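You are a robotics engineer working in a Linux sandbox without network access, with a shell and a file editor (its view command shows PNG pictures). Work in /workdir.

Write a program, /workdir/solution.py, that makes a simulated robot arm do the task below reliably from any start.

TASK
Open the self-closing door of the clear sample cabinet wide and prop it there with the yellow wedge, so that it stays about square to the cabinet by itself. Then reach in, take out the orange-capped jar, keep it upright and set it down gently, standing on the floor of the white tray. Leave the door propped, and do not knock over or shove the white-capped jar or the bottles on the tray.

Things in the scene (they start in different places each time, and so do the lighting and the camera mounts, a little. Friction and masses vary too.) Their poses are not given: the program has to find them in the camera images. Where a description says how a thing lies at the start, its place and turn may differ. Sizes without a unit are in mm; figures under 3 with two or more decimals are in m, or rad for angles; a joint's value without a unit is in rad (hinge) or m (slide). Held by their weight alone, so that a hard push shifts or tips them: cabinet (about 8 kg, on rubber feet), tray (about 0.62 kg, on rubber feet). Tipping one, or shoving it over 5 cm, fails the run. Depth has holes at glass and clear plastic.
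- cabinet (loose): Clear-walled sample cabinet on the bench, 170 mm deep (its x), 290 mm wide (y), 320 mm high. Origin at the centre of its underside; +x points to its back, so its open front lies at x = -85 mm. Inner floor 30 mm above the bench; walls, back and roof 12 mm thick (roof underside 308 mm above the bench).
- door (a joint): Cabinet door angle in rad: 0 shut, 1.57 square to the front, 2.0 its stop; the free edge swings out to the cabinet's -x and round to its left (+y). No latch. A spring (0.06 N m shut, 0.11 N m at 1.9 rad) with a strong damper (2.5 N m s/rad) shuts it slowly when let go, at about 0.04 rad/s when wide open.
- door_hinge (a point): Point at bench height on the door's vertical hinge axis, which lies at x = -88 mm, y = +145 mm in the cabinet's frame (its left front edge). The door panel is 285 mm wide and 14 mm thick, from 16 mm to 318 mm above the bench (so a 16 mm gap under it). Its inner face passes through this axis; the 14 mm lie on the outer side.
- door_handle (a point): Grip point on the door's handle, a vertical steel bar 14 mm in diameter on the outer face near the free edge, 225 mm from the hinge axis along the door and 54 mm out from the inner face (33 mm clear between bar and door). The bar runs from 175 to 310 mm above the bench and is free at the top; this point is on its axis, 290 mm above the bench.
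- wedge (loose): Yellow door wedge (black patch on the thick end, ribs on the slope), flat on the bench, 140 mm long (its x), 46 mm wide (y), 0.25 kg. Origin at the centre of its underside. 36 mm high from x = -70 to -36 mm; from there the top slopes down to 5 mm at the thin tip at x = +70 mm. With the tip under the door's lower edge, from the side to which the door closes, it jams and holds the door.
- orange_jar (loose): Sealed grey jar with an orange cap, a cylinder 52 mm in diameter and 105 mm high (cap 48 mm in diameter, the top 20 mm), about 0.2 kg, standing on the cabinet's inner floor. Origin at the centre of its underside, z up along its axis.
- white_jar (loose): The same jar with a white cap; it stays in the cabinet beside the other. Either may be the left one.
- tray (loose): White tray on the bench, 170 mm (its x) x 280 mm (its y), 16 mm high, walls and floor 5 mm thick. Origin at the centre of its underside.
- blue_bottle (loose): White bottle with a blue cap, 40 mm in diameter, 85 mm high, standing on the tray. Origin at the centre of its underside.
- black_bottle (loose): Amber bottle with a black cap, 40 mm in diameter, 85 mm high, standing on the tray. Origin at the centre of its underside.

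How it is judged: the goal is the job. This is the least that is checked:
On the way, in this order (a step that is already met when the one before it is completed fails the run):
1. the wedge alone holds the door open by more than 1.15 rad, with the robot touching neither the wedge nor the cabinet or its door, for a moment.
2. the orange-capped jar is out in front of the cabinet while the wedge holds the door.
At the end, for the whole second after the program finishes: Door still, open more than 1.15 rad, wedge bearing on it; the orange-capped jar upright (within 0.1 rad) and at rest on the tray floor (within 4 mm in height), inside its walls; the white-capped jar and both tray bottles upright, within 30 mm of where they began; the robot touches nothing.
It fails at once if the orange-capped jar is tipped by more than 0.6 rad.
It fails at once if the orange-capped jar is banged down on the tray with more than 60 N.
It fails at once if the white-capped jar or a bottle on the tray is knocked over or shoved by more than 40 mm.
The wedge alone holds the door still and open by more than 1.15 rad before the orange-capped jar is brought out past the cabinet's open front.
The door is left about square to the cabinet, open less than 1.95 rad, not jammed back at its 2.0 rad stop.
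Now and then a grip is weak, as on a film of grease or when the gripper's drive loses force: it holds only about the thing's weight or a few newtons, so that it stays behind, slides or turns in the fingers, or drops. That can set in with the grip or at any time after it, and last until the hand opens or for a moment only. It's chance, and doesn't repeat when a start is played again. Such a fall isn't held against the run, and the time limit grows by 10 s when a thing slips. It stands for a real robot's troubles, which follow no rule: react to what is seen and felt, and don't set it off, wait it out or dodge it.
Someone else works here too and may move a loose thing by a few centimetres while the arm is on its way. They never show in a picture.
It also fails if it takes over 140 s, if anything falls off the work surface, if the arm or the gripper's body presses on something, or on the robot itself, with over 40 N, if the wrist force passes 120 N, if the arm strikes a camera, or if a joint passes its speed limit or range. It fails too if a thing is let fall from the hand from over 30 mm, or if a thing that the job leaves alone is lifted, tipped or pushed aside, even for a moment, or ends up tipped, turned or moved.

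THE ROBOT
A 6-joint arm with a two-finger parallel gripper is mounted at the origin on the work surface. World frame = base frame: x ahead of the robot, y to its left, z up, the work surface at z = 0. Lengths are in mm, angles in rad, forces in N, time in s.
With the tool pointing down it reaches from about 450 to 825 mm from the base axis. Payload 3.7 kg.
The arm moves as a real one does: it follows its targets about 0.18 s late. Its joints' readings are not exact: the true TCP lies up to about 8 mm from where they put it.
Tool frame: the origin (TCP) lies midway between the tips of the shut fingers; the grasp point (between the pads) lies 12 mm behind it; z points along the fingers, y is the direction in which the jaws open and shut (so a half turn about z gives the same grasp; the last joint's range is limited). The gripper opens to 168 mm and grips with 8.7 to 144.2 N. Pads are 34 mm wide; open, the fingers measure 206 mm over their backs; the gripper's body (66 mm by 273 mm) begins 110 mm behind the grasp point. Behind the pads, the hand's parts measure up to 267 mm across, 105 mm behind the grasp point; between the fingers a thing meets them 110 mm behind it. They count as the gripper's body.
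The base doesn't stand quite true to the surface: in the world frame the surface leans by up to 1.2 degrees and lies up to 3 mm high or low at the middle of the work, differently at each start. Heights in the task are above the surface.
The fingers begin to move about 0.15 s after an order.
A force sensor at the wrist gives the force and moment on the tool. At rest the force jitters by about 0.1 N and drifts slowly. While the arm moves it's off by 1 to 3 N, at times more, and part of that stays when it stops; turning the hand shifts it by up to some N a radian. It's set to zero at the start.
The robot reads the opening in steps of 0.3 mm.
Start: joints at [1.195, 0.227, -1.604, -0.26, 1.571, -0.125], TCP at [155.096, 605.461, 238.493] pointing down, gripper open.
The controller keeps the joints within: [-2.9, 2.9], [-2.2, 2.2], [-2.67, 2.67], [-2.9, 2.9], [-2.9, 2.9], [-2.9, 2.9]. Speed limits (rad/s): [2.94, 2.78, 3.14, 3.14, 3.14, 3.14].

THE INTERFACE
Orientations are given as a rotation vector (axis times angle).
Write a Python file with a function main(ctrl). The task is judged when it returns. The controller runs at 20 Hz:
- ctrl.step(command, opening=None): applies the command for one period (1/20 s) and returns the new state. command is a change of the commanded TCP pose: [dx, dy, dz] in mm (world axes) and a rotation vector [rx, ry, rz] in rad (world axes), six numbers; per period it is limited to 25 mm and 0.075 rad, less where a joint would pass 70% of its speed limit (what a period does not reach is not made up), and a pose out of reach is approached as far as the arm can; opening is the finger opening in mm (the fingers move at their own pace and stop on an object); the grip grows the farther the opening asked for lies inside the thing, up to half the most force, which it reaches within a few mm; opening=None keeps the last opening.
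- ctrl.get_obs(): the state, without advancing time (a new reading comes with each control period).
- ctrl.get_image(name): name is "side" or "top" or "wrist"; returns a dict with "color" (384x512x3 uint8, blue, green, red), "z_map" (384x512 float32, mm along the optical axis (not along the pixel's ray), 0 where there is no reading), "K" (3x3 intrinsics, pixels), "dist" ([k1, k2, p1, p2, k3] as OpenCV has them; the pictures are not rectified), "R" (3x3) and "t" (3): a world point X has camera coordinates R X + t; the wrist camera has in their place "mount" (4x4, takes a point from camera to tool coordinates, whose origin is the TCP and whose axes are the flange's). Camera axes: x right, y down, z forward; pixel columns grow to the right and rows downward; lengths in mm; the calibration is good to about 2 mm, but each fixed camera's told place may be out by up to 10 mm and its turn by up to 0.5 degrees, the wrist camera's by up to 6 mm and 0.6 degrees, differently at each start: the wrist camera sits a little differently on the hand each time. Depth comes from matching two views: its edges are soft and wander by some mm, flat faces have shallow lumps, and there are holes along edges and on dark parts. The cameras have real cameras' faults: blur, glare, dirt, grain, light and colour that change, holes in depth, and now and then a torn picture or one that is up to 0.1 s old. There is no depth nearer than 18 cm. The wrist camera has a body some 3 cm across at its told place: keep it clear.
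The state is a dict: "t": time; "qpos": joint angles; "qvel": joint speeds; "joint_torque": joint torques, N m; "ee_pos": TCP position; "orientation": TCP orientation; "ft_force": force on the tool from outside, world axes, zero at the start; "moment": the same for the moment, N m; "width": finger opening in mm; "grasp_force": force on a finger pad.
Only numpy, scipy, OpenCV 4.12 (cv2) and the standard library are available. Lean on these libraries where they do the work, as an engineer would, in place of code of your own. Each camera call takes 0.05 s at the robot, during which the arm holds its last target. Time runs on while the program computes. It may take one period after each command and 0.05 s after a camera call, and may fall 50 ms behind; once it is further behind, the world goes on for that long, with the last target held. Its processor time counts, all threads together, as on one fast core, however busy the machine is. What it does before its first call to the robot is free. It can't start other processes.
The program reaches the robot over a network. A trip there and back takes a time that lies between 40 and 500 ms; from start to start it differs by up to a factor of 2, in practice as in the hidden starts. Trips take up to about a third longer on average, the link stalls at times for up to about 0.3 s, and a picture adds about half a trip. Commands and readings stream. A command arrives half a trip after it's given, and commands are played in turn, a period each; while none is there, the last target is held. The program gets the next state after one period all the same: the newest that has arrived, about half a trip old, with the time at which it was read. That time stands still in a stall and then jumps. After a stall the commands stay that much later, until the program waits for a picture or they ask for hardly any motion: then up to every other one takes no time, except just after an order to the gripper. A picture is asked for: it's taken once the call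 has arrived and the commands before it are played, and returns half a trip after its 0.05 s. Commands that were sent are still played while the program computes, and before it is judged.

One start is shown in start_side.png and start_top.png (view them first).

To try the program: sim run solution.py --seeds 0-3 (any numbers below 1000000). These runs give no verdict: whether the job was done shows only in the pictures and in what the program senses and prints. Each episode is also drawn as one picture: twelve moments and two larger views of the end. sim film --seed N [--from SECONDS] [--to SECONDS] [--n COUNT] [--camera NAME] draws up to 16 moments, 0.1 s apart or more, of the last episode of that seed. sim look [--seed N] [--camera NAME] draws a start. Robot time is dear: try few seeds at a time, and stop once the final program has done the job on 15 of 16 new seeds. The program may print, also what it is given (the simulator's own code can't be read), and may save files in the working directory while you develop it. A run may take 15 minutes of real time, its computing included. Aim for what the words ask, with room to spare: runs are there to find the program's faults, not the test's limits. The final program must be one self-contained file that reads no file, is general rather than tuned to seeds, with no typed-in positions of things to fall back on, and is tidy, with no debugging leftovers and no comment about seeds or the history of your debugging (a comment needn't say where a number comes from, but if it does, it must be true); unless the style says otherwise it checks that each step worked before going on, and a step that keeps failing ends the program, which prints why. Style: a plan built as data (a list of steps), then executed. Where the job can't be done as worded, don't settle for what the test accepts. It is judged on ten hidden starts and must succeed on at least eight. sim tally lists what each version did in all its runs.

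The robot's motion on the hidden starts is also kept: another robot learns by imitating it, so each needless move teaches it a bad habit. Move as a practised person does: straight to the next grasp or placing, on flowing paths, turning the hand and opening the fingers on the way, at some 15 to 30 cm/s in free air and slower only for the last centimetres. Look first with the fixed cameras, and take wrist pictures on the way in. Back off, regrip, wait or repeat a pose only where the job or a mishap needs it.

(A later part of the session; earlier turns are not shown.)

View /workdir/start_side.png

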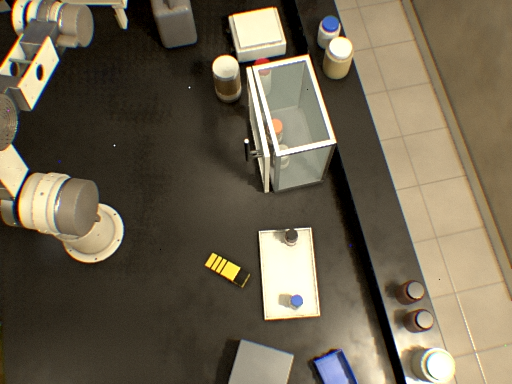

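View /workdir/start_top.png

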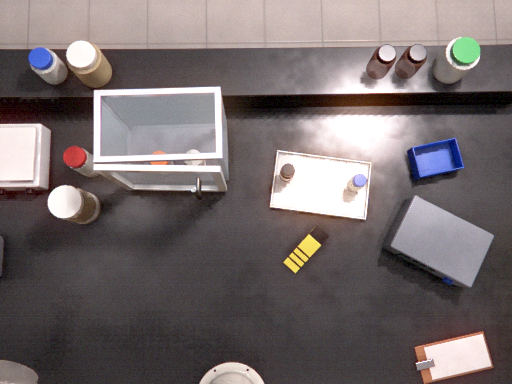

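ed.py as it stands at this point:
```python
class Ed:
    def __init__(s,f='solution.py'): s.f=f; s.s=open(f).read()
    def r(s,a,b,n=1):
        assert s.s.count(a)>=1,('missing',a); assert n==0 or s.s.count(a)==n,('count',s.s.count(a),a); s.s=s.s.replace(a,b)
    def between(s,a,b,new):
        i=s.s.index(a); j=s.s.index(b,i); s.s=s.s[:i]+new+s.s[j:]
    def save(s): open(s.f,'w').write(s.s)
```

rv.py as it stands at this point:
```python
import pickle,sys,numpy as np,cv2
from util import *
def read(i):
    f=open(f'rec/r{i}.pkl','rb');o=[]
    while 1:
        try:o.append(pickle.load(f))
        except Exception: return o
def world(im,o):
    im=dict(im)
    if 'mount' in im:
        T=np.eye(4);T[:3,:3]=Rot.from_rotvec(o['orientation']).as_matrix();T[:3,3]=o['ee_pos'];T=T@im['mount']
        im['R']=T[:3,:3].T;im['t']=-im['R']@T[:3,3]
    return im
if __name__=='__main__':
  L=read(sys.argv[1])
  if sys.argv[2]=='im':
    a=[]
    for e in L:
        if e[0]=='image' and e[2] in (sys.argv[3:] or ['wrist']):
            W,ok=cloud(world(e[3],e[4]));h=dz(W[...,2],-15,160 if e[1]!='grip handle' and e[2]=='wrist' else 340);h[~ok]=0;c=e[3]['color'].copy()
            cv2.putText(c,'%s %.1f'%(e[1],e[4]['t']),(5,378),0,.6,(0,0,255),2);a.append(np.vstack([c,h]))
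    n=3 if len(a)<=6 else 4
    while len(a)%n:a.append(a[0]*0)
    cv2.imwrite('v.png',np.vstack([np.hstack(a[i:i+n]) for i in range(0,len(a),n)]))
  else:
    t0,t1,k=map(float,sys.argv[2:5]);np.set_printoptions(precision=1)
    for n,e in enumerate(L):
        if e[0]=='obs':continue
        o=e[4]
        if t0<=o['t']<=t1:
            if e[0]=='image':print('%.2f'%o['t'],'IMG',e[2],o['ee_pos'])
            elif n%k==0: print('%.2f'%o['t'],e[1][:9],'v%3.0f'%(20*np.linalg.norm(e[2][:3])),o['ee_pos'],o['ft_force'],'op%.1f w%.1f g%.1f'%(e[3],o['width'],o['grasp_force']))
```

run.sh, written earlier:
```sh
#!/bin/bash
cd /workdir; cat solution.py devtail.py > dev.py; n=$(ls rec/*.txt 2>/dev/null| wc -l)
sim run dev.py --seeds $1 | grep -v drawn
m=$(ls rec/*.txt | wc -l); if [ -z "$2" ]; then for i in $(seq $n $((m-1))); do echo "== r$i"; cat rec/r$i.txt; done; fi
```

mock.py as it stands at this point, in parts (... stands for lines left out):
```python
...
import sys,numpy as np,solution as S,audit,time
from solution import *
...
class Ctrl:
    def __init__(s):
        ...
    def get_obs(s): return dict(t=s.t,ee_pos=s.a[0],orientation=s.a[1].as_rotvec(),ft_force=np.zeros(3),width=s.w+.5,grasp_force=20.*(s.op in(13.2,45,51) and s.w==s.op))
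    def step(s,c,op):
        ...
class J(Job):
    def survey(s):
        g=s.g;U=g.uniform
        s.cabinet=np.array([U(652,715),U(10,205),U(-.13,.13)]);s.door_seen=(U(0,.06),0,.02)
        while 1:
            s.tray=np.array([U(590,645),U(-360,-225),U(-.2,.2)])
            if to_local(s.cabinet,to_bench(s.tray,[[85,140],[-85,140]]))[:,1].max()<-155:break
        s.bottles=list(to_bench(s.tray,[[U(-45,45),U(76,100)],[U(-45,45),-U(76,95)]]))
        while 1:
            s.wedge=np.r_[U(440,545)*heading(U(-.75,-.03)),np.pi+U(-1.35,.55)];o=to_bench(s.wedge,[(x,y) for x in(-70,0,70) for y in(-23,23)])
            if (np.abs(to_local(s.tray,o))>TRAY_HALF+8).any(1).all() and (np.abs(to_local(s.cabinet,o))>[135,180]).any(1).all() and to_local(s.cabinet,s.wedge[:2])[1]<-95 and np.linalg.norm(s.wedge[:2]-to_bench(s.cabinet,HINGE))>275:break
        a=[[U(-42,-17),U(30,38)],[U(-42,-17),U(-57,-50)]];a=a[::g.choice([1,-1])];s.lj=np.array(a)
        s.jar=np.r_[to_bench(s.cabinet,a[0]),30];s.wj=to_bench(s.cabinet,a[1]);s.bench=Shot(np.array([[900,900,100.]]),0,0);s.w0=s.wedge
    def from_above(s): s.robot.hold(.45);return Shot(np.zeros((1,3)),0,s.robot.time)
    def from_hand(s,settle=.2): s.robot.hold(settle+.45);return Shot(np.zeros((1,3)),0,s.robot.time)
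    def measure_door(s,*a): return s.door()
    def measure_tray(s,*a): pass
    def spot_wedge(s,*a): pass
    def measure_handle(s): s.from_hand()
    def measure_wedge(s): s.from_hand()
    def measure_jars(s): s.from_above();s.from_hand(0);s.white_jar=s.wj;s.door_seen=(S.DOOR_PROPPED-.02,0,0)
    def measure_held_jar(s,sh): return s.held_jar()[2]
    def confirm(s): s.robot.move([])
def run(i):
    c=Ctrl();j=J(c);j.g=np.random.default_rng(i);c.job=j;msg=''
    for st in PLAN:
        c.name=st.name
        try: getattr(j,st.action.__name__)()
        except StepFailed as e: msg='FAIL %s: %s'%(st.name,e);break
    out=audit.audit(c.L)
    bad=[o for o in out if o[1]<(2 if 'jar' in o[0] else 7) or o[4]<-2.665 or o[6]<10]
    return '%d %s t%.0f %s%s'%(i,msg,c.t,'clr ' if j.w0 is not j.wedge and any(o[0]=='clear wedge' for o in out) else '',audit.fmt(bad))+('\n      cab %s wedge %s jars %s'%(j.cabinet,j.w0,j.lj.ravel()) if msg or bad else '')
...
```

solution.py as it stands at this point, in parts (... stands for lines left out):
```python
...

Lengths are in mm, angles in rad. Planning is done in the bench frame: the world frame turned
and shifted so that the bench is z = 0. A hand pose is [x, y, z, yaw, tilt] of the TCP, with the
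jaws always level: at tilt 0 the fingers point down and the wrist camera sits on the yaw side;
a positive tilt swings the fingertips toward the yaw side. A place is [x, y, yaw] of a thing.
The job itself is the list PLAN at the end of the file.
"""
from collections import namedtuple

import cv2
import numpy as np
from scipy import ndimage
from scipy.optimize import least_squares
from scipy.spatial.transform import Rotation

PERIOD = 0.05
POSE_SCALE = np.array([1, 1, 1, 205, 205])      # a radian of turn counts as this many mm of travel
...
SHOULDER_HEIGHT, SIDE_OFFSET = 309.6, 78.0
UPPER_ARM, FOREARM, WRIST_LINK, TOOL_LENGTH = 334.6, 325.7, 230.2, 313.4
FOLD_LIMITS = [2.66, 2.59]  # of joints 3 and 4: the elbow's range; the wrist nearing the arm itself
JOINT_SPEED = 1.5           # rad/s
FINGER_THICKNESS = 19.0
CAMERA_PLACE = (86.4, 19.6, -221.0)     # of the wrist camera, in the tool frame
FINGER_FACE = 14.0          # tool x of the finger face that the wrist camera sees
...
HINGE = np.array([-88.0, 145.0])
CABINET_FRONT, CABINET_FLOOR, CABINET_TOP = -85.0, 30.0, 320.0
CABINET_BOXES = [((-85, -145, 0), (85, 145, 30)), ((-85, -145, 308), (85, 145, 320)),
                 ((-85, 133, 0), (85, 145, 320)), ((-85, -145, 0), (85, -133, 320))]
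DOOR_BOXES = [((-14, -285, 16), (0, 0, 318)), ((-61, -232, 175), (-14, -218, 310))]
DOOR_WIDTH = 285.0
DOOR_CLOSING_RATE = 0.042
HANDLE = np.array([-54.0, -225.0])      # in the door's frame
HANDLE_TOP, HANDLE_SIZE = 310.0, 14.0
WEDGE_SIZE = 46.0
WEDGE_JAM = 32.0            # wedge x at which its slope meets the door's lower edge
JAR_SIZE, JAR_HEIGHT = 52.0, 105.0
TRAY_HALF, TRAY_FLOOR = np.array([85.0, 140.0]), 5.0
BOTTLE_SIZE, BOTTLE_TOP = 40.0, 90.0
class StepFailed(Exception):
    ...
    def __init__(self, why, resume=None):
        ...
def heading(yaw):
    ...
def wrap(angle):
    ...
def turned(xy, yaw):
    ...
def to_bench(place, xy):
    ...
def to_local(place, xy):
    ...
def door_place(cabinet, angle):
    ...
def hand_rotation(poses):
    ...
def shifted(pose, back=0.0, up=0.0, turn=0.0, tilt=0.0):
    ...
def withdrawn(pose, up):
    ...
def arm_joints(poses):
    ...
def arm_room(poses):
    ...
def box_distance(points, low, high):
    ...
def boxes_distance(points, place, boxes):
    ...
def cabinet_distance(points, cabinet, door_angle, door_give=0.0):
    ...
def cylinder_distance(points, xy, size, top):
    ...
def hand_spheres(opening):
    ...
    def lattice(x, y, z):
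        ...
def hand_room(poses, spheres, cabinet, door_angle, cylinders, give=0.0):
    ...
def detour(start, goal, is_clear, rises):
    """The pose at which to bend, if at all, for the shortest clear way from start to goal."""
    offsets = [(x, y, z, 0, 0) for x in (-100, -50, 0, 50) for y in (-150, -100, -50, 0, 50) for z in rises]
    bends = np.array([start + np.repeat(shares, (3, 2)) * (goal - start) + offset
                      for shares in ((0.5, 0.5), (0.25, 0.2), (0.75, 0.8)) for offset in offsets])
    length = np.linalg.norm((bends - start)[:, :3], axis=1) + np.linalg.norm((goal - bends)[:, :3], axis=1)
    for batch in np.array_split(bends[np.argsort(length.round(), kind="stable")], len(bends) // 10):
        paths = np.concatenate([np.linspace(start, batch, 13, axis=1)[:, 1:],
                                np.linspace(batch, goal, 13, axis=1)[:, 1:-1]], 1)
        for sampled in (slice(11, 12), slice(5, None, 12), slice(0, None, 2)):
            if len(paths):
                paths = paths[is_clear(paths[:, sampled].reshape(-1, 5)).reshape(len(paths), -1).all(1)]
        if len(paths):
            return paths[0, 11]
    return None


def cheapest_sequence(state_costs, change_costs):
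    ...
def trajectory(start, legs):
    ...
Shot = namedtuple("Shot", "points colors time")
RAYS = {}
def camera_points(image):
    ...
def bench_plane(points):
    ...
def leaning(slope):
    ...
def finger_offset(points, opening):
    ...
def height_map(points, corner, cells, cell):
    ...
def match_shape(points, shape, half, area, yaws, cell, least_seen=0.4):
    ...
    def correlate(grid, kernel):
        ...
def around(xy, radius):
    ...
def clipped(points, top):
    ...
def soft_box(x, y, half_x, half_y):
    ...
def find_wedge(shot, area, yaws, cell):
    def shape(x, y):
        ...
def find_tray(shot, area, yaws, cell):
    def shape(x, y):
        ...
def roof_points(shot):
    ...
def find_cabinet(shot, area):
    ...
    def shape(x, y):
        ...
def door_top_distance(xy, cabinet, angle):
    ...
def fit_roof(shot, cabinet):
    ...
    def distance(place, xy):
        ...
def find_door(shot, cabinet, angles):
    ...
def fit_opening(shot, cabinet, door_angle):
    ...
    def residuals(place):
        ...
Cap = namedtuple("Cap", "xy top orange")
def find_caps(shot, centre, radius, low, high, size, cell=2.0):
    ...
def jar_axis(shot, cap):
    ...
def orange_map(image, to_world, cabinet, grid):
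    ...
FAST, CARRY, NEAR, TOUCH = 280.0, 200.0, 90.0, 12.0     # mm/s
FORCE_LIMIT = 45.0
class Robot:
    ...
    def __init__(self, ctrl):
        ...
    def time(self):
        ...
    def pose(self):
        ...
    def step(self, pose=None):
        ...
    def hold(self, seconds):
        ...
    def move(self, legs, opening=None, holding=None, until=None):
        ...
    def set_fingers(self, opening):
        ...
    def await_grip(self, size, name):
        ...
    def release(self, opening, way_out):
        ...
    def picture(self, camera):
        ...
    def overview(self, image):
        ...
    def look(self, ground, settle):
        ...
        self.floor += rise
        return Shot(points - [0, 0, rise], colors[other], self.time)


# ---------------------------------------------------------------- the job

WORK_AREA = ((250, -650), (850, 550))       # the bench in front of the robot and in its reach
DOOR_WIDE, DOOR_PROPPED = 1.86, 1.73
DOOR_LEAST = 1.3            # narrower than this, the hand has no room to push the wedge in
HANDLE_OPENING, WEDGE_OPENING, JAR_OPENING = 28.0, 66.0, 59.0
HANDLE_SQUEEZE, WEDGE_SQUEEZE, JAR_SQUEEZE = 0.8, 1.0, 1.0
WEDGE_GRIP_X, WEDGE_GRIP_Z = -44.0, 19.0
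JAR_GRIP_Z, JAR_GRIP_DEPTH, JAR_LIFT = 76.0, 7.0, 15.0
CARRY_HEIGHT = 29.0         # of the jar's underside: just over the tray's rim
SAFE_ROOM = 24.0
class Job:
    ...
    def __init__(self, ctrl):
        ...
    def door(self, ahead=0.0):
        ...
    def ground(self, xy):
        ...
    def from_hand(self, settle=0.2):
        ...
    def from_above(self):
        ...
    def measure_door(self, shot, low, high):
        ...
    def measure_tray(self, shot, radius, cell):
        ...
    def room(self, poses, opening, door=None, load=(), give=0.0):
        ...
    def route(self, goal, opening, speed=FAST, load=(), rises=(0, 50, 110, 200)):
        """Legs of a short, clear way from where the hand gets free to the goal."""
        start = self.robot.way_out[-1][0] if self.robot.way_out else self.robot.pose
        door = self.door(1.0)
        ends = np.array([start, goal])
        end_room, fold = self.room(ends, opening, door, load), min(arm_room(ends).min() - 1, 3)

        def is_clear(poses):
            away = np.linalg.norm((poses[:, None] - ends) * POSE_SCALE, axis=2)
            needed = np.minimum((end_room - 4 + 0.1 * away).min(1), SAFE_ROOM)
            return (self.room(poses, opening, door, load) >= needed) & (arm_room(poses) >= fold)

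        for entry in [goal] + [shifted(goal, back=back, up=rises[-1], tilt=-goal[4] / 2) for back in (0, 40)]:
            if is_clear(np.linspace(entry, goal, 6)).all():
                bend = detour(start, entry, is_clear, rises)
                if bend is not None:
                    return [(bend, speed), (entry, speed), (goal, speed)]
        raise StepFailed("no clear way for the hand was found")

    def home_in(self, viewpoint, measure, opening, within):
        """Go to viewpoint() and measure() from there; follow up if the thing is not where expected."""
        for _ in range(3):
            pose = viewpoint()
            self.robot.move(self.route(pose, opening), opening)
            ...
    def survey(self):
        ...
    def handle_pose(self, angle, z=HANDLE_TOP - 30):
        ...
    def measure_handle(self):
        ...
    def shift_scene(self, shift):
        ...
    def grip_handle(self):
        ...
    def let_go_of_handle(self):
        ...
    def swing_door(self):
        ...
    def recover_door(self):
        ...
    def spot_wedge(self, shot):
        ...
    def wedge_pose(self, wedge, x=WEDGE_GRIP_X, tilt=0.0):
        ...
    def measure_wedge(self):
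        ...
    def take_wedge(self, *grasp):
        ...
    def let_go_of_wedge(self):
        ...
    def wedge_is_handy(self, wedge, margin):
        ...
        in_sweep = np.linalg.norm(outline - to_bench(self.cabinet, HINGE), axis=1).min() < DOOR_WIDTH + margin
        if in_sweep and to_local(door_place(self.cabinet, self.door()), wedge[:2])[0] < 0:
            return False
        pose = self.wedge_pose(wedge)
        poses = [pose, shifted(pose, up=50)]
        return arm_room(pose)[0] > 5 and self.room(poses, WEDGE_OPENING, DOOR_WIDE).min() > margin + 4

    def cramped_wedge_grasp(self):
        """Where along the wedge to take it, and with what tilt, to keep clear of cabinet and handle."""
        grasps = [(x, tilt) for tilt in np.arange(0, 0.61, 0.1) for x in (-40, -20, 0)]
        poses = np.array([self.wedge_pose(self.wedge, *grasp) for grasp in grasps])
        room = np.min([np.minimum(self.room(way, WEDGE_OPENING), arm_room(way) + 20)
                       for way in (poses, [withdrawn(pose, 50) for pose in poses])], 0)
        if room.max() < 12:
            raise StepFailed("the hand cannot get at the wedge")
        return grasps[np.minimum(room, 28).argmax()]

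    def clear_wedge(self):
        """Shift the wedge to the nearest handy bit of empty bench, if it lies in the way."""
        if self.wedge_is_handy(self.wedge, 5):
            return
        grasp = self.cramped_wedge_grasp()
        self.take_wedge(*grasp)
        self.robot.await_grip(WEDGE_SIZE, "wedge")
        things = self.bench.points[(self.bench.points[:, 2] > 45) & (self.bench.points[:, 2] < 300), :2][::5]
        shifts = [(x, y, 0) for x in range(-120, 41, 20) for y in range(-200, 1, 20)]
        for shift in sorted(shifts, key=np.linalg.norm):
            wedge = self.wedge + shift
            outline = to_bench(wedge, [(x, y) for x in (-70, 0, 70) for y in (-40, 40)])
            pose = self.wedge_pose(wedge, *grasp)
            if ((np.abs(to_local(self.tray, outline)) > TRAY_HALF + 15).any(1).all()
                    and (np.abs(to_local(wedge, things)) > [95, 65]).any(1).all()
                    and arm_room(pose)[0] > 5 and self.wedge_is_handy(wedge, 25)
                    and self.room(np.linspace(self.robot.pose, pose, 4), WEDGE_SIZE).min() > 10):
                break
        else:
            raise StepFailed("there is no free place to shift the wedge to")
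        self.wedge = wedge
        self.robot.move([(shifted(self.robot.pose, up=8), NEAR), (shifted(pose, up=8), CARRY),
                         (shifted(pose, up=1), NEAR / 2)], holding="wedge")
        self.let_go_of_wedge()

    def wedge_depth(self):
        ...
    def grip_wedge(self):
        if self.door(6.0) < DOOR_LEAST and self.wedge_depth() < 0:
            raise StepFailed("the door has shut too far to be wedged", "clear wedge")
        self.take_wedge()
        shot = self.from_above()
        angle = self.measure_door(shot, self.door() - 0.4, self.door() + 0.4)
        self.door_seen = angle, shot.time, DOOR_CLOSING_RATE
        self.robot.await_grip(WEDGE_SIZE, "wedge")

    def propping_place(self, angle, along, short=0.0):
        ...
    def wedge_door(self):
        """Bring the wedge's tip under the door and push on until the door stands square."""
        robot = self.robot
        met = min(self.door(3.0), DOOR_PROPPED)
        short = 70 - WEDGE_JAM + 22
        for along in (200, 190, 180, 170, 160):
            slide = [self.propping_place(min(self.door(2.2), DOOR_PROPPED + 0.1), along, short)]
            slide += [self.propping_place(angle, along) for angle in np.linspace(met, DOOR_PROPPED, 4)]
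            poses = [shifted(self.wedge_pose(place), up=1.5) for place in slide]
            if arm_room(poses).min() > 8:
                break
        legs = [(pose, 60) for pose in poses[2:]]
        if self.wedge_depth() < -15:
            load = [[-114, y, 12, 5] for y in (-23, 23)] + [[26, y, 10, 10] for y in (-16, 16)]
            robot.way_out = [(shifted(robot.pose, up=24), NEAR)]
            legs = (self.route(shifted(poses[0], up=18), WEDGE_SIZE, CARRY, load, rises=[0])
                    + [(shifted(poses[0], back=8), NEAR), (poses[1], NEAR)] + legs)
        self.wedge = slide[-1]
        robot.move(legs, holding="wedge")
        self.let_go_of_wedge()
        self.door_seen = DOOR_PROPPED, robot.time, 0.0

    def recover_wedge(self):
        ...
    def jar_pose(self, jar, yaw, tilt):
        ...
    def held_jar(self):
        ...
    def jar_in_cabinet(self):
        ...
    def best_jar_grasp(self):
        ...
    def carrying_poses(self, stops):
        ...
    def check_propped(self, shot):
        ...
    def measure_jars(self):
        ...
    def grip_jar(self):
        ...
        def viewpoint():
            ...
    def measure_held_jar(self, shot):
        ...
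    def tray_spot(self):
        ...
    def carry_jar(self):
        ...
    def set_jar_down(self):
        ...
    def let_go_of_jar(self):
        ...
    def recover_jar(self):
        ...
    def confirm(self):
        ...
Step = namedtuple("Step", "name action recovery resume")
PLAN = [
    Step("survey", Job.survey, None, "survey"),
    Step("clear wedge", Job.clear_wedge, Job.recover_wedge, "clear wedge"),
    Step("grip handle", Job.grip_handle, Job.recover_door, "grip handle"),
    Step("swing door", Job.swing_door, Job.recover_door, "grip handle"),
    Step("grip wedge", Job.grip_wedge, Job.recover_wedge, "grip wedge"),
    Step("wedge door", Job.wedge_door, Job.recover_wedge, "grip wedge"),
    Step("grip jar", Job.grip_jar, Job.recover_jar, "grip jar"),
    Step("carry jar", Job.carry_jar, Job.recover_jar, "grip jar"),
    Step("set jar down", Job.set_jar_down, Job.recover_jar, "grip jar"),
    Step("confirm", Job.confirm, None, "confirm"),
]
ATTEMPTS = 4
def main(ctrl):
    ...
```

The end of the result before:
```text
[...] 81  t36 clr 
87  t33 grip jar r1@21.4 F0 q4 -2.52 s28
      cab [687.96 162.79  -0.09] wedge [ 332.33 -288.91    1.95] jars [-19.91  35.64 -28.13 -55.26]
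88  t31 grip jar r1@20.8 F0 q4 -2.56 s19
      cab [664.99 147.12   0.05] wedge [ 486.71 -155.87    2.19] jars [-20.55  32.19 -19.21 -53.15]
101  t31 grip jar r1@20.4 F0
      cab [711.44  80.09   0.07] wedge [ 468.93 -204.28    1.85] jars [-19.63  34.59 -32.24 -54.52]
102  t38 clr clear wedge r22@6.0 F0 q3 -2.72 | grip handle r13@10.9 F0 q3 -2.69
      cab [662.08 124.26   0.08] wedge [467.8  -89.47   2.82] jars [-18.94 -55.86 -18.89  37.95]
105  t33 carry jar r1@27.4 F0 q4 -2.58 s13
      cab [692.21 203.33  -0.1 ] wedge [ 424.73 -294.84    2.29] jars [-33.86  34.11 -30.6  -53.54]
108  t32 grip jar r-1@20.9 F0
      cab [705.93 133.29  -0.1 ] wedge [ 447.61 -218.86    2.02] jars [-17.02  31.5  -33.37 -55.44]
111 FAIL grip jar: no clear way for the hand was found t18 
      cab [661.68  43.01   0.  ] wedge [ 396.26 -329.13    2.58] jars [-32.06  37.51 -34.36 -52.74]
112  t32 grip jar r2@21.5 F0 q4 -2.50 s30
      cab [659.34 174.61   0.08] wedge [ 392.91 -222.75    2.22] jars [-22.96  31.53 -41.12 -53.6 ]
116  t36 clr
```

```bash
cd /workdir; python3 - <<'E'
from ed import Ed
e=Ed()
e.between("        def is_clear(poses):",'        raise StepFailed("no clear way','''        def is_clear(poses):
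            away = np.linalg.norm((poses[:, None] - ends) * POSE_SCALE, axis=2)
            needed = np.minimum((end_room - 4 + 0.1 * away).min(1), SAFE_ROOM) * share
            return (self.room(poses, opening, door, load) >= needed) & (arm_room(poses) >= fold)

        entries = [goal] + [shifted(goal, back=back, up=rises[-1], tilt=-goal[4] / 2) for back in (0, 40)]
        for share, entry in product((1.0, 0.5), entries):    # where room is halved, so is the speed
            if is_clear(np.linspace(entry, goal, 6)).all():
                bend = detour(start, entry, is_clear, rises)
                if bend is not None:
                    return [(pose, speed * share) for pose in (bend, entry, goal)]
''')
e.r("from collections import namedtuple\n","from collections import namedtuple\nfrom itertools import product\n")
e.r("for x in (-100, -50, 0, 50) for y","for x in (-90, -50, -20, 0, 25, 60) for y")
e.r("DOOR_WIDE, DOOR_PROPPED = 1.86, 1.73\n","DOOR_WIDE = 1.86\nDOOR_SQUARE, DOOR_ROOMY = 1.63, 1.75    # propped; the jar on the hinge side needs the extra room\n")
e.r("        met = min(self.door(3.0), DOOR_PROPPED)","        propped = DOOR_ROOMY if to_local(self.cabinet, self.jar[:2])[1] > -10 else DOOR_SQUARE\n        met = min(self.door(3.0), propped)")
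e.r("min(self.door(2.2), DOOR_PROPPED + 0.1)","min(self.door(2.2), propped)")
e.r("DOOR_PROPPED","propped",0)
e.between("    def cramped_wedge_grasp(","        self.robot.await_grip(WEDGE_SIZE",'''    def cramped_wedge_grasp(self):
        """Where along the wedge to take it, and with what tilt, to keep clear of cabinet and handle."""
        grasps = [(x, tilt) for tilt in np.arange(0, 0.61, 0.1) for x in (-40, -20, 0)]
        poses = np.array([self.wedge_pose(self.wedge, *grasp) for grasp in grasps])
        room = np.min([np.minimum(self.room(way, WEDGE_OPENING), 4 * arm_room(way))
                       for way in (poses, [withdrawn(pose, 50) for pose in poses])], 0)
        return grasps[np.minimum(room, 28).argmax()] if room.max() > 16 else None

    def clear_wedge(self):
        """Shift the wedge to the nearest handy bit of empty bench, if it lies in the way."""
        if self.wedge_is_handy(self.wedge, 5):
            return
        grasp = self.cramped_wedge_grasp()
        if grasp is None:
            if self.door() > 1.0:
                raise StepFailed("the hand cannot get at the wedge")
            print("The wedge lies too close to the shut door to be grasped; opening the door first.")
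            return
        self.take_wedge(*grasp)
''')
e.r("and arm_room(pose)[0] > 5 and self.wedge_is_handy(wedge, 25)","and arm_room([pose, withdrawn(pose, 45)]).min() > 3 and self.wedge_is_handy(wedge, 25)")
e.r("""        self.take_wedge()
""","""        if self.wedge_depth() < -15 and not self.wedge_is_handy(self.wedge, 0):
            raise StepFailed("the wedge lies too close to the cabinet", "clear wedge")
        self.take_wedge()
""")
e.save()
e=Ed('mock.py')
e.r("s.wedge=np.r_[U(440,545)*heading(U(-.75,-.03)),np.pi+U(-1.35,.55)]","b=U(-.75,-.03);s.wedge=np.r_[U(440,545)*heading(b),np.pi+b+U(-.75,.8)]")
e.r("s.door_seen=(S.DOOR_PROPPED-.02,0,0)","s.door_seen=(s.door()-.02,0,0)")
e.r("""    for st in PLAN:
        c.name=st.name
        try: getattr(j,st.action.__name__)()
        except StepFailed as e: msg='FAIL %s: %s'%(st.name,e);break
""","""    k=0;n=0
    while k<len(PLAN):
        st=PLAN[k];c.name=st.name
        try: getattr(j,st.action.__name__)();k+=1
        except StepFailed as e:
            msg+='FAIL %s: %s; '%(st.name,e);n+=1
            if not e.resume or n>2: msg+='END';break
            k=[s.name for s in PLAN].index(e.resume)
""")
e.save()
E
OMP_NUM_THREADS=1 python3 mock.py 0 120 | grep -v "^ *cab" | grep -vE "^[0-9]+  t[0-9]+ grip jar r-?[012]@[0-9.]+ F0( q[34] \S+)*( s[0-9]+)?$"; ./run.sh 8-11; python3 audit.py 3 4 5 6
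```

```text
The wedge lies too close to the shut door to be grasped; opening the door first.
The wedge lies too close to the shut door to be grasped; opening the door first.
0  t36 clr 
6  t35 clr 
13  t33 carry jar r8@25.4 F0 q3 -2.69 q4 -2.56 s18
29  t32 carry jar r4@24.6 F0 q3 -2.67 q4 -2.58 s14
34  t37 clr carry jar r12@30.0 F0 q3 -2.67 q4 -2.64 s4
44  t36 clr 
45  t37 clr grip jar r1@26.1 F0 q4 -2.55 s20
53  t33 carry jar r2@25.3 F0 q3 -2.67 q4 -2.58 s14
54  t31 grip wedge r7@11.2 F0 | grip jar r2@20.9 F0 q4 -2.51 s28
64  t31 confirm r6@30.4 F0
65  t32 confirm r6@31.8 F0
74  t36 clr grip jar r-1@26.8 F0 | carry jar r0@29.5 F0 q4 -2.55 s20
77  t31 carry jar r4@23.8 F0 q3 -2.62 q4 -2.60 s10
81  t35 clr 
83  t35 clr 
86  t35 clr 
89 FAIL clear wedge: there is no free place to shift the wedge to; END t5 
93  t35 clr 
94  t31 grip wedge r3@11.5 F0
101  t36 clr 
105  t32 carry jar r2@25.8 F0 q4 -2.58 s13
112  t36 clr 
seed 8: ran (43.63 s, 1.19 s of it while the program computed)
  peaks (forces smoothed over 0.04 s; joint_speed as a share of its limit): {'wrist_N': 20.09, 'joint_speed': 0.46}; upsets: ['wedge was moved 16 mm at 4.2 s']
  printed:
    rec 3
    Done after 42.2 s.
seed 9: ran (38.48 s, 1.21 s of it while the program computed)
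  peaks (forces smoothed over 0.04 s; joint_speed as a share of its limit): {'wrist_N': 18.41, 'joint_speed': 0.57}; upsets: ['wedge was moved 22 mm at 13.7 s']
  printed:
    rec 4
    Done after 37.0 s.
seed 10: ran (38.52 s, 0.8 s of it while the program computed)
  peaks (forces smoothed over 0.04 s; joint_speed as a share of its limit): {'wrist_N': 20.99, 'joint_speed': 0.52}
  printed:
    rec 6
    Done after 37.0 s.
seed 11: ran (39.5 s, 1.18 s of it while the program computed)
  peaks (forces smoothed over 0.04 s; joint_speed as a share of its limit): {'wrist_N': 14.78, 'joint_speed': 0.49}
  printed:
    rec 5
    Done after 38.0 s.
4 run
== r3
0.9 survey cpu 0.77 cab [698.75  79.89   0.08] door [0.02 0.92 0.02] wedge [478.  -30.    2.5] jar [675.47 106.03  30.  ] w None floor 3.9 pose [153.11 603.72 238.12   1.32   0.01] gf 0.0 w 167.9 
8.6 clear wedge cpu 0.74 cab [698.75  79.89   0.08] door [0.02 0.92 0.02] wedge [ 446.   -130.      2.44] jar [675.47 106.03  30.  ] w None floor 0.2 pose [ 446.   -130.     14.38   -0.7     0.2 ] gf 30.4 w 45.7 
13.8 grip handle cpu 0.25 cab [694.05  85.27   0.08] door [-0.02 13.22  0.  ] wedge [ 441.31 -124.63    2.44] jar [670.77 111.4   30.  ] w None floor -0.6 pose [562.94  -6.91 280.     1.67  -0.  ] gf 1.7 w 14.7 [ 0.23 -0.72 -1.7 ]
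17.6 swing door cpu 0.38 cab [694.05  85.27   0.08] door [ 1.86 16.98  0.04] wedge [ 446.31 -134.63    2.44] jar [670.77 111.4   30.  ] w None floor -0.6 pose [384.88 321.04 280.    -0.21  -0.  ] gf 0.0 w 27.9 
23.0 grip wedge cpu 0.70 cab [694.05  85.27   0.08] door [ 1.64 22.79  0.04] wedge [ 443.31 -124.63    2.44] jar [670.77 111.4   30.  ] w None floor -1.0 pose [ 476.91 -153.02   19.     -0.7    -0.  ] gf 35.3 w 45.7 
26.6 wedge door cpu 0.15 cab [694.05  85.27   0.08] door [ 1.75 26.64  0.  ] wedge [392.04 209.48   1.48] jar [670.77 111.4   30.  ] w None floor -1.0 pose [387.87 165.68  20.5   -1.67  -0.  ] gf 35.0 w 45.7 
   grasp [0.35 0.94] room [3.93] [7.44] jar [-20.95  35.19] white [-83.37 155.18]
32.5 grip jar cpu 0.97 cab [693.5   83.04   0.07] door [ 1.71 32.28  0.  ] wedge [392.04 209.48   1.48] jar [670.25 116.76  29.99] w [599.98 232.33] floor -2.9 pose [675.57 118.68 101.87   0.35   0.94] gf 22.8 w 51.6 
   held [-5.03  0.5 ] [-4.25  0.42] top over tcp 33.0
37.3 carry jar cpu 0.50 cab [693.5   83.04   0.07] door [ 1.71 32.28  0.  ] wedge [392.04 209.48   1.48] jar [670.25 116.76  29.99] w [599.98 232.33] floor -4.3 pose [ 548.44 -341.98  100.87    0.28    0.94] gf 22.8 w 51.6 
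   held [-4.44  0.93] [-4.24  1.25] top over tcp 32.8
40.1 set jar down cpu 0.59 cab [693.5   83.04   0.07] door [ 1.71 32.28  0.  ] wedge [392.04 209.48   1.48] jar [ 636.16 -326.06    5.  ] w [599.98 232.33] floor -2.1 pose [ 641.6  -324.52   75.61    0.28    0.94] gf 22.8 w 51.6 
42.2 confirm cpu 0.23 cab [693.5   83.04   0.07] door [ 1.71 41.64  0.  ] wedge [392.04 209.48   1.48] jar [ 636.16 -326.06    5.  ] w [599.98 232.33] floor -0.9 pose [ 588.7  -339.53  134.49    0.28    0.84] gf 0.0 w 62.9 
== r4
0.9 survey cpu 0.98 cab [690.54 144.69   0.07] door [0.   0.94 0.02] wedge [ 481.   -119.      2.75] jar [646.35 189.77  30.  ] w None floor 7.5 pose [151.72 604.05 235.82   1.32   0.01] gf 0.0 w 167.9 
0.9 clear wedge cpu 0.00 cab [690.54 144.69   0.07] door [0.   0.94 0.02] wedge [ 481.   -119.      2.75] jar [646.35 189.77  30.  ] w None floor 7.5 pose [151.72 604.05 235.82   1.32   0.01] gf 0.0 w 167.9 
7.2 grip handle cpu 0.39 cab [676.91 142.69   0.07] door [-0.03  6.58  0.  ] wedge [ 467.38 -121.      2.75] jar [632.72 187.77  30.  ] w None floor 2.8 pose [547.12  52.17 280.     1.67  -0.  ] gf 2.3 w 14.1 [ 2.16  3.6  -3.78]
10.9 swing door cpu 0.29 cab [676.91 142.69   0.07] door [ 1.86 10.38  0.04] wedge [ 467.38 -121.      2.75] jar [632.72 187.77  30.  ] w None floor 2.8 pose [371.48 383.28 280.    -0.22  -0.  ] gf 0.0 w 27.9 
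16.6 grip wedge cpu 0.65 cab [676.91 142.69   0.07] door [ 1.64 16.4   0.04] wedge [ 449.38 -131.      2.72] jar [632.72 187.77  30.  ] w None floor 2.9 pose [ 489.53 -149.01   19.     -0.42    0.  ] gf 38.5 w 46.0 
20.4 wedge door cpu 0.15 cab [676.91 142.69   0.07] door [ 1.75 20.45  0.  ] wedge [376.89 271.62   1.46] jar [632.72 187.77  30.  ] w None floor 2.9 pose [372.02 227.89  20.5   -1.68  -0.  ] gf 40.2 w 46.0 
   grasp [0.39 0.86] room [4.39] [6.98] jar [-24.18  38.66] white [-40.81 -54.68]
26.1 grip jar cpu 0.86 cab [678.07 139.96   0.07] door [ 1.77 25.88  0.  ] wedge [376.89 271.62   1.46] jar [651.3  176.88  29.8 ] w [641.09  82.62] floor -1.5 pose [656.21 178.89 101.23   0.39   0.86] gf 23.8 w 51.6 
   held [-5.07  0.14] [-4.5  0.4] top over tcp 33.1
31.2 carry jar cpu 0.79 cab [678.07 139.96   0.07] door [ 1.77 25.88  0.  ] wedge [376.89 271.62   1.46] jar [651.3  176.88  29.8 ] w [641.09  82.62] floor -2.9 pose [ 514.45 -331.07  100.43    0.04    0.86] gf 23.8 w 51.6 
   held [-4.95  0.92] [-4.53  0.9 ] top over tcp 32.5
34.9 set jar down cpu 0.74 cab [678.07 139.96   0.07] door [ 1.77 25.88  0.  ] wedge [376.89 271.62   1.46] jar [ 602.82 -311.17    5.  ] w [641.09  82.62] floor 1.5 pose [ 607.96 -309.87   75.84    0.25    0.86] gf 23.8 w 51.6 
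37.0 confirm cpu 0.20 cab [678.07 139.96   0.07] door [ 1.77 36.33  0.  ] wedge [376.89 271.62   1.46] jar [ 602.82 -311.17    5.  ] w [641.09  82.62] floor 2.7 pose [ 554.67 -323.38  134.61    0.25    0.76] gf 0.0 w 62.9 
== r5
1.2 survey cpu 0.65 cab [680.11 151.27  -0.11] door [0.   1.17 0.02] wedge [ 428.   -212.      2.97] jar [658.02 177.97  30.  ] w None floor -3.8 pose [156.42 603.34 244.51   1.32   0.  ] gf 0.0 w 167.9 
1.2 clear wedge cpu 0.00 cab [680.11 151.27  -0.11] door [0.   1.17 0.02] wedge [ 428.   -212.      2.97] jar [658.02 177.97  30.  ] w None floor -3.8 pose [156.42 603.34 244.51   1.32   0.  ] gf 0.0 w 167.9 
7.3 grip handle cpu 0.23 cab [691.58 151.45  -0.11] door [-0.01  6.58  0.  ] wedge [ 439.47 -211.81    2.97] jar [669.49 178.16  30.  ] w None floor -14.0 pose [543.09  87.61 280.     1.46  -0.  ] gf 2.1 w 15.0 [-3.23  3.61  0.31]
11.1 swing door cpu 0.43 cab [691.58 151.45  -0.11] door [ 1.86 10.38  0.04] wedge [ 439.47 -211.81    2.97] jar [669.49 178.16  30.  ] w None floor -14.0 pose [435.1  443.67 280.    -0.4   -0.  ] gf 0.0 w 27.9 
17.3 grip wedge cpu 0.80 cab [691.58 151.45  -0.11] door [ 1.64 17.19  0.04] wedge [ 432.47 -208.81    2.97] jar [669.49 178.16  30.  ] w None floor -12.0 pose [ 475.82 -216.33   19.     -0.17   -0.  ] gf 35.9 w 45.7 
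21.8 wedge door cpu 0.17 cab [691.58 151.45  -0.11] door [ 1.75 21.84  0.  ] wedge [420.07 332.9    1.28] jar [669.49 178.16  30.  ] w None floor -12.0 pose [407.32 290.79  20.5   -1.86  -0.  ] gf 35.4 w 45.7 
   grasp [0.19 0.9 ] room [7.31] [11.88] jar [-38.76  39.15] white [-19.15 -54.84]
27.8 grip jar cpu 0.82 cab [689.95 147.85  -0.13] door [ 1.75 27.61  0.  ] wedge [420.07 332.9    1.28] jar [656.52 191.64  30.16] w [663.93  95.92] floor -16.4 pose [661.9  192.69 101.8    0.19   0.9 ] gf 24.2 w 51.6 
   held [-3.06  0.93] [-3.42  1.07] top over tcp 34.3
32.9 carry jar cpu 0.75 cab [689.95 147.85  -0.13] door [ 1.75 27.61  0.  ] wedge [420.07 332.9    1.28] jar [656.52 191.64  30.16] w [663.93  95.92] floor -16.6 pose [ 529.95 -293.86  100.65    0.33    0.9 ] gf 24.1 w 51.6 
   held [-2.87  1.57] [-3.15  1.9 ] top over tcp 33.6
35.7 set jar down cpu 0.64 cab [689.95 147.85  -0.13] door [ 1.75 27.61  0.  ] wedge [420.07 332.9    1.28] jar [ 605.66 -278.7     5.  ] w [663.93  95.92] floor -12.1 pose [ 610.85 -276.91   74.94    0.33    0.9 ] gf 24.1 w 51.6 
38.0 confirm cpu 0.21 cab [689.95 147.85  -0.13] door [ 1.75 37.31  0.  ] wedge [420.07 332.9    1.28] jar [ 605.66 -278.7     5.  ] w [663.93  95.92] floor -12.7 pose [ 558.85 -294.82  135.51    0.33    0.8 ] gf 0.0 w 62.9 
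== r6
1.2 survey cpu 0.71 cab [684.69 112.11  -0.09] door [0.   1.18 0.02] wedge [ 432.   -153.      2.29] jar [652.53  78.91  30.  ] w None floor 9.2 pose [151.51 608.25 223.18   1.32  -0.01] gf 0.0 w 167.9 
1.2 clear wedge cpu 0.00 cab [684.69 112.11  -0.09] door [0.   1.18 0.02] wedge [ 432.   -153.      2.29] jar [652.53  78.91  30.  ] w None floor 9.2 pose [151.51 608.25 223.18   1.32  -0.01] gf 0.0 w 167.9 
7.3 grip handle cpu 0.39 cab [683.55 108.44  -0.09] door [-0.    6.54  0.  ] wedge [ 430.86 -156.67    2.29] jar [651.39  75.24  30.  ] w None floor 4.0 pose [535.73  41.42 280.     1.48  -0.  ] gf 10.1 w 13.8 [-2.11 -3.01  2.45]
11.2 swing door cpu 0.37 cab [683.55 108.44  -0.09] door [ 1.86 10.45  0.04] wedge [ 425.86 -151.67    2.29] jar [651.39  75.24  30.  ] w None floor 4.0 pose [420.28 394.56 280.    -0.38  -0.  ] gf 0.0 w 27.9 
17.1 grip wedge cpu 0.72 cab [683.55 108.44  -0.09] door [ 1.62 16.93  0.04] wedge [ 425.86 -149.67    2.29] jar [651.39  75.24  30.  ] w None floor 7.1 pose [ 454.85 -182.77   19.     -0.85   -0.  ] gf 35.7 w 45.7 
20.8 wedge door cpu 0.15 cab [683.55 108.44  -0.09] door [ 1.63 20.78  0.  ] wedge [406.6  259.21   1.42] jar [651.39  75.24  30.  ] w None floor 7.1 pose [400.01 215.7   20.5   -1.72  -0.  ] gf 35.5 w 45.7 
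   grasp [-0.3   0.78] room [7.95] [18.43] jar [-31.22 -52.46] white [-28.89  31.46]
26.6 grip jar cpu 0.83 cab [681.85 110.36  -0.08] door [ 1.62 26.43  0.  ] wedge [406.6  259.21   1.42] jar [646.47  60.61  30.33] w [655.62 144.06] floor 1.3 pose [651.17  59.15 101.36  -0.3    0.78] gf 23.2 w 51.6 
   held [-4.59  0.64] [-4.27  0.08] top over tcp 34.0
31.8 carry jar cpu 0.90 cab [681.85 110.36  -0.08] door [ 1.62 26.43  0.  ] wedge [406.6  259.21   1.42] jar [646.47  60.61  30.33] w [655.62 144.06] floor 0.3 pose [ 518.55 -349.56  100.02   -0.02    0.78] gf 23.2 w 51.6 
   held [-4.09  1.14] [-4.1   0.77] top over tcp 33.6
34.7 set jar down cpu 0.62 cab [681.85 110.36  -0.08] door [ 1.62 26.43  0.  ] wedge [406.6  259.21   1.42] jar [ 597.23 -362.12    5.  ] w [655.62 144.06] floor 6.0 pose [ 602.15 -362.23   74.71   -0.02    0.78] gf 23.2 w 51.6 
37.0 confirm cpu 0.23 cab [681.85 110.36  -0.08] door [ 1.63 36.32  0.  ] wedge [406.6  259.21   1.42] jar [ 597.23 -362.12    5.  ] w [655.62 144.06] floor 6.3 pose [ 547.17 -361.06  134.39   -0.02    0.68] gf 0.0 w 62.9 
r3 clear wedge r12@8.4 F7 q3 -2.63 | grip handle r6@13.0 F5 q3 -2.62 | swing door r99@13.9 F18 | grip wedge r19@18.5 F4 | wedge door r30@23.9 F21 | grip jar r0@30.9 F11 q4 -2.54 s22 | carry jar r3@33.2 F4 q4 -2.57 s16 | set jar down r21@40.1 F4 | confirm r16@40.7 F3
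r4 grip handle r5@6.4 F9 | swing door r99@7.3 F19 | grip wedge r17@11.9 F4 | wedge door r26@18.0 F9 | grip jar r4@26.1 F8 | carry jar r4@26.8 F4 q4 -2.54 s21 | set jar down r-5@32.9 F3 | confirm r14@35.8 F3
r5 grip handle r9@6.5 F8 | swing door r99@7.3 F14 | grip wedge r13@12.2 F3 | wedge door r25@19.4 F14 | grip jar r7@27.8 F9 q4 -2.51 s29 | carry jar r3@31.5 F4 q4 -2.57 s15 | set jar down r17@35.7 F4 | confirm r11@36.3 F2
r6 grip handle r8@6.4 F3 | swing door r99@7.4 F21 | grip wedge r17@12.2 F3 | wedge door r24@18.6 F11 | grip jar r7@25.6 F10 | carry jar r11@29.3 F6 q4 -2.58 s15 | set jar down r23@34.3 F2 | confirm r18@35.5 F8
```

```bash
cd /workdir; cat > t4.py <<'E'
from rv import *
import solution as S
for i in(3,4,5,6):
    L=read(i);last=None
    for e in L:
        if e[0]=='step':
            b=np.round(e[5][3]).tolist()
            if b!=last: print(i,e[1],'%.1f'%e[4]['t'],b);last=b
            st=e[5]
        if e[0]=='image' and e[1]=='grip jar' and e[2]=='wrist':
            W,ok=cloud(world(e[3],e[4]));P=Rot.from_rotvec(st[4]).inv().apply(W[ok]);l=S.to_local(st[0],P[:,:2])
            print('  floor',np.median(P[(np.abs(l[:,0]+50)<20)&(np.abs(l[:,1])<120)&(P[:,2]<45),2]),'back',np.median(P[(np.abs(l[:,0]-50)<15)&(np.abs(l[:,1])<120)&(P[:,2]<45),2]),'bench',np.median(P[(np.abs(l[:,0]+115)<20)&(P[:,2]<25),2]))
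E
python3 t4.py; python3 rv.py 4 im; python3 rv.py 3 23 33 4
```

View /workdir/v.png

```text
3 clear wedge 1.4 [[595.0, -245.0], [620.0, -427.0]]
3 grip handle 11.9 [[590.0, -239.0], [616.0, -422.0]]
  floor 28.76070801741452 back 27.257817709917198 bench -0.5003369076390974
3 grip jar 32.4 [[591.0, -240.0], [616.0, -423.0]]
3 set jar down 38.3 [[597.0, -240.0], [622.0, -419.0]]
4 grip handle 1.5 [[635.0, -420.0], [663.0, -249.0]]
4 grip handle 5.2 [[622.0, -422.0], [649.0, -251.0]]
  floor 32.935335444759474 back 32.40768410408873 bench 2.977663758694325
4 grip jar 26.0 [[624.0, -421.0], [646.0, -255.0]]
4 set jar down 32.2 [[537.0, -364.0], [627.0, -425.0], [654.0, -255.0]]
5 grip handle 1.6 [[597.0, -194.0], [589.0, -361.0]]
5 grip handle 5.2 [[609.0, -194.0], [601.0, -361.0]]
  floor 11.661114056355427 back 10.060921990890996 bench -18.30102151441379
5 grip jar 27.8 [[605.0, -193.0], [602.0, -363.0]]
5 set jar down 34.0 [[606.0, -192.0], [600.0, -367.0]]
6 grip handle 1.4 [[598.0, -272.0], [633.0, -451.0]]
6 grip handle 5.2 [[596.0, -275.0], [632.0, -454.0]]
  floor 28.13305125298802 back 26.857139883503926 bench -1.5446922154106333
6 grip jar 26.6 [[597.0, -273.0], [632.0, -455.0]]
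6 set jar down 32.9 [[599.0, -273.0], [631.0, -458.0]]
23.13 wedge doo v 34 [ 477.7 -152.7   16.8] [-1.9  1.5  5.7] op45.0 w45.7 g35.4
23.32 wedge doo v 82 [ 477.7 -152.7   16.8] [-2.8  1.9  7.9] op45.0 w45.7 g35.4
23.54 wedge doo v184 [ 477.5 -152.5   16.8] [ 1.5 -0.3  2. ] op45.0 w45.7 g35.4
23.73 wedge doo v200 [ 475.1 -151.2   23.1] [ 0.2  1.3 -4.4] op45.0 w45.7 g35.4
23.93 wedge doo v200 [ 475.7 -143.    39.3] [ 1.2 -1.1 -1.5] op45.0 w45.7 g35.4
24.13 wedge doo v198 [ 464.2 -110.2   40.6] [-0.3  0.  -2.9] op45.0 w45.7 g35.4
24.34 wedge doo v163 [451.3 -70.8  40. ] [-0.1  1.1 -3.2] op45.0 w45.7 g35.4
24.54 wedge doo v148 [438.7 -33.   39.3] [ 0.1  0.7 -3.1] op45.0 w45.7 g35.4
24.73 wedge doo v 88 [427.8   2.2  38.7] [-0.1  1.1 -4. ] op45.0 w45.7 g35.4
24.94 wedge doo v 81 [419.4  35.5  37.5] [-0.   1.7 -2.6] op45.0 w45.7 g35.3
25.14 wedge doo v 90 [415.4  60.9  34.4] [ 0.6  2.4 -3. ] op45.0 w45.7 g35.4
25.34 wedge doo v 79 [411.6  74.1  21.9] [ 1.2  0.5 -4.2] op45.0 w45.7 g35.4
25.53 wedge doo v 60 [410.2  88.1  17.7] [ 0.7 -1.   5.9] op45.0 w45.7 g35.3
25.74 wedge doo v 60 [409.3 107.3  17.7] [ 0.1 -0.6  4.9] op45.0 w45.7 g35.3
25.93 wedge doo v 60 [406.8 121.3  17.7] [ 0.7 -1.5  9. ] op45.0 w45.7 g35.3
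26.14 wedge doo v 55 [402.6 131.6  17.7] [ 1.2 -8.7 12.1] op45.0 w45.7 g35.3
26.34 wedge doo v  7 [398.  142.4  17.7] [ 0.8 -9.9 14.9] op45.0 w45.7 g35.3
26.54 wedge doo v  0 [393.8 153.5  17.8] [  0.8 -10.2  16.5] op66.0 w45.7 g35.2
26.74 grip jar v 32 [390.7 162.2  17.8] [ 3.8 -6.4  7.5] op66.0 w45.7 g35.1
26.93 grip jar v181 [389.1 166.4  17.4] [-0.5  2.  -0.4] op66.0 w50.0 g0.0
27.14 grip jar v273 [387.7 166.7  16.6] [ 1.3  1.  -0.4] op59.0 w65.7 g0.0
27.33 grip jar v280 [384.5 165.8  25.6] [ 0.5  2.2 -2.3] op59.0 w66.0 g0.0
27.54 grip jar v275 [394.8 149.9  59.1] [0.5 3.6 1.3] op59.0 w59.9 g0.0
27.73 grip jar v120 [408.3 109.5  79.1] [-0.   1.5 -0.3] op59.0 w58.9 g0.0
27.94 grip jar v148 [425.3  55.7  99.5] [-0.2  0.7 -0.2] op59.0 w58.9 g0.0
28.13 grip jar v148 [442.4  15.  116.5] [-0.8 -1.5  0.5] op59.0 w58.9 g0.0
28.33 grip jar v148 [466.7   9.2 123. ] [ 0.6 -0.3  0. ] op59.0 w58.9 g0.0
28.54 grip jar v148 [493.2  23.9 121.4] [ 0.8  2.5 -1.6] op59.0 w58.9 g0.0
28.74 grip jar v148 [519.3  38.2 120.4] [-0.6 -0.4 -0.2] op59.0 w58.9 g0.0
28.93 grip jar v 78 [543.3  52.9 118.1] [1.3 1.2 0.8] op59.0 w58.9 g0.0
29.66 IMG top [605.2  85.5 114.6]
30.18 IMG wrist [606.   86.1 115.2]
30.33 grip jar v 26 [606.1  86.  115.2] [-0.2  0.5 -0.2] op59.0 w58.9 g0.0
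30.53 grip jar v 68 [606.1  86.  115.2] [-0.2  0.5 -0.1] op59.0 w58.9 g0.0
30.73 grip jar v 72 [607.2  86.3 116.5] [-0.   0.1 -0.5] op59.0 w58.9 g0.0
30.93 grip jar v 89 [614.4  89.6 117.1] [0.6 0.3 0.7] op59.0 w58.9 g0.0
31.13 grip jar v 72 [623.5  96.4 109.1] [-0.6  0.4 -0.7] op59.0 w58.9 g0.0
31.33 grip jar v 50 [635.5 103.4 102.5] [-0.  -0.4 -1. ] op59.0 w58.9 g0.0
31.53 grip jar v 30 [650.5 109.2  98.6] [ 0.7  1.2 -0.8] op59.0 w58.9 g0.0
31.73 grip jar v  0 [662.1 113.6  95.5] [ 0.4  0.7 -0.6] op51.0 w58.9 g0.0
32.28 IMG top [676.4 119.5  94.5]
32.52 carry jar v  2 [676.6 119.5  94.5] [-0.7  0.3  0.7] op51.0 w51.6 g22.8
32.72 carry jar v 50 [676.6 119.6  94.5] [-0.9 -0.7  2.1] op51.0 w51.6 g22.8
32.91 carry jar v 23 [676.7 119.6  94.5] [-1.1 -1.1  3.1] op51.0 w51.6 g22.9
```

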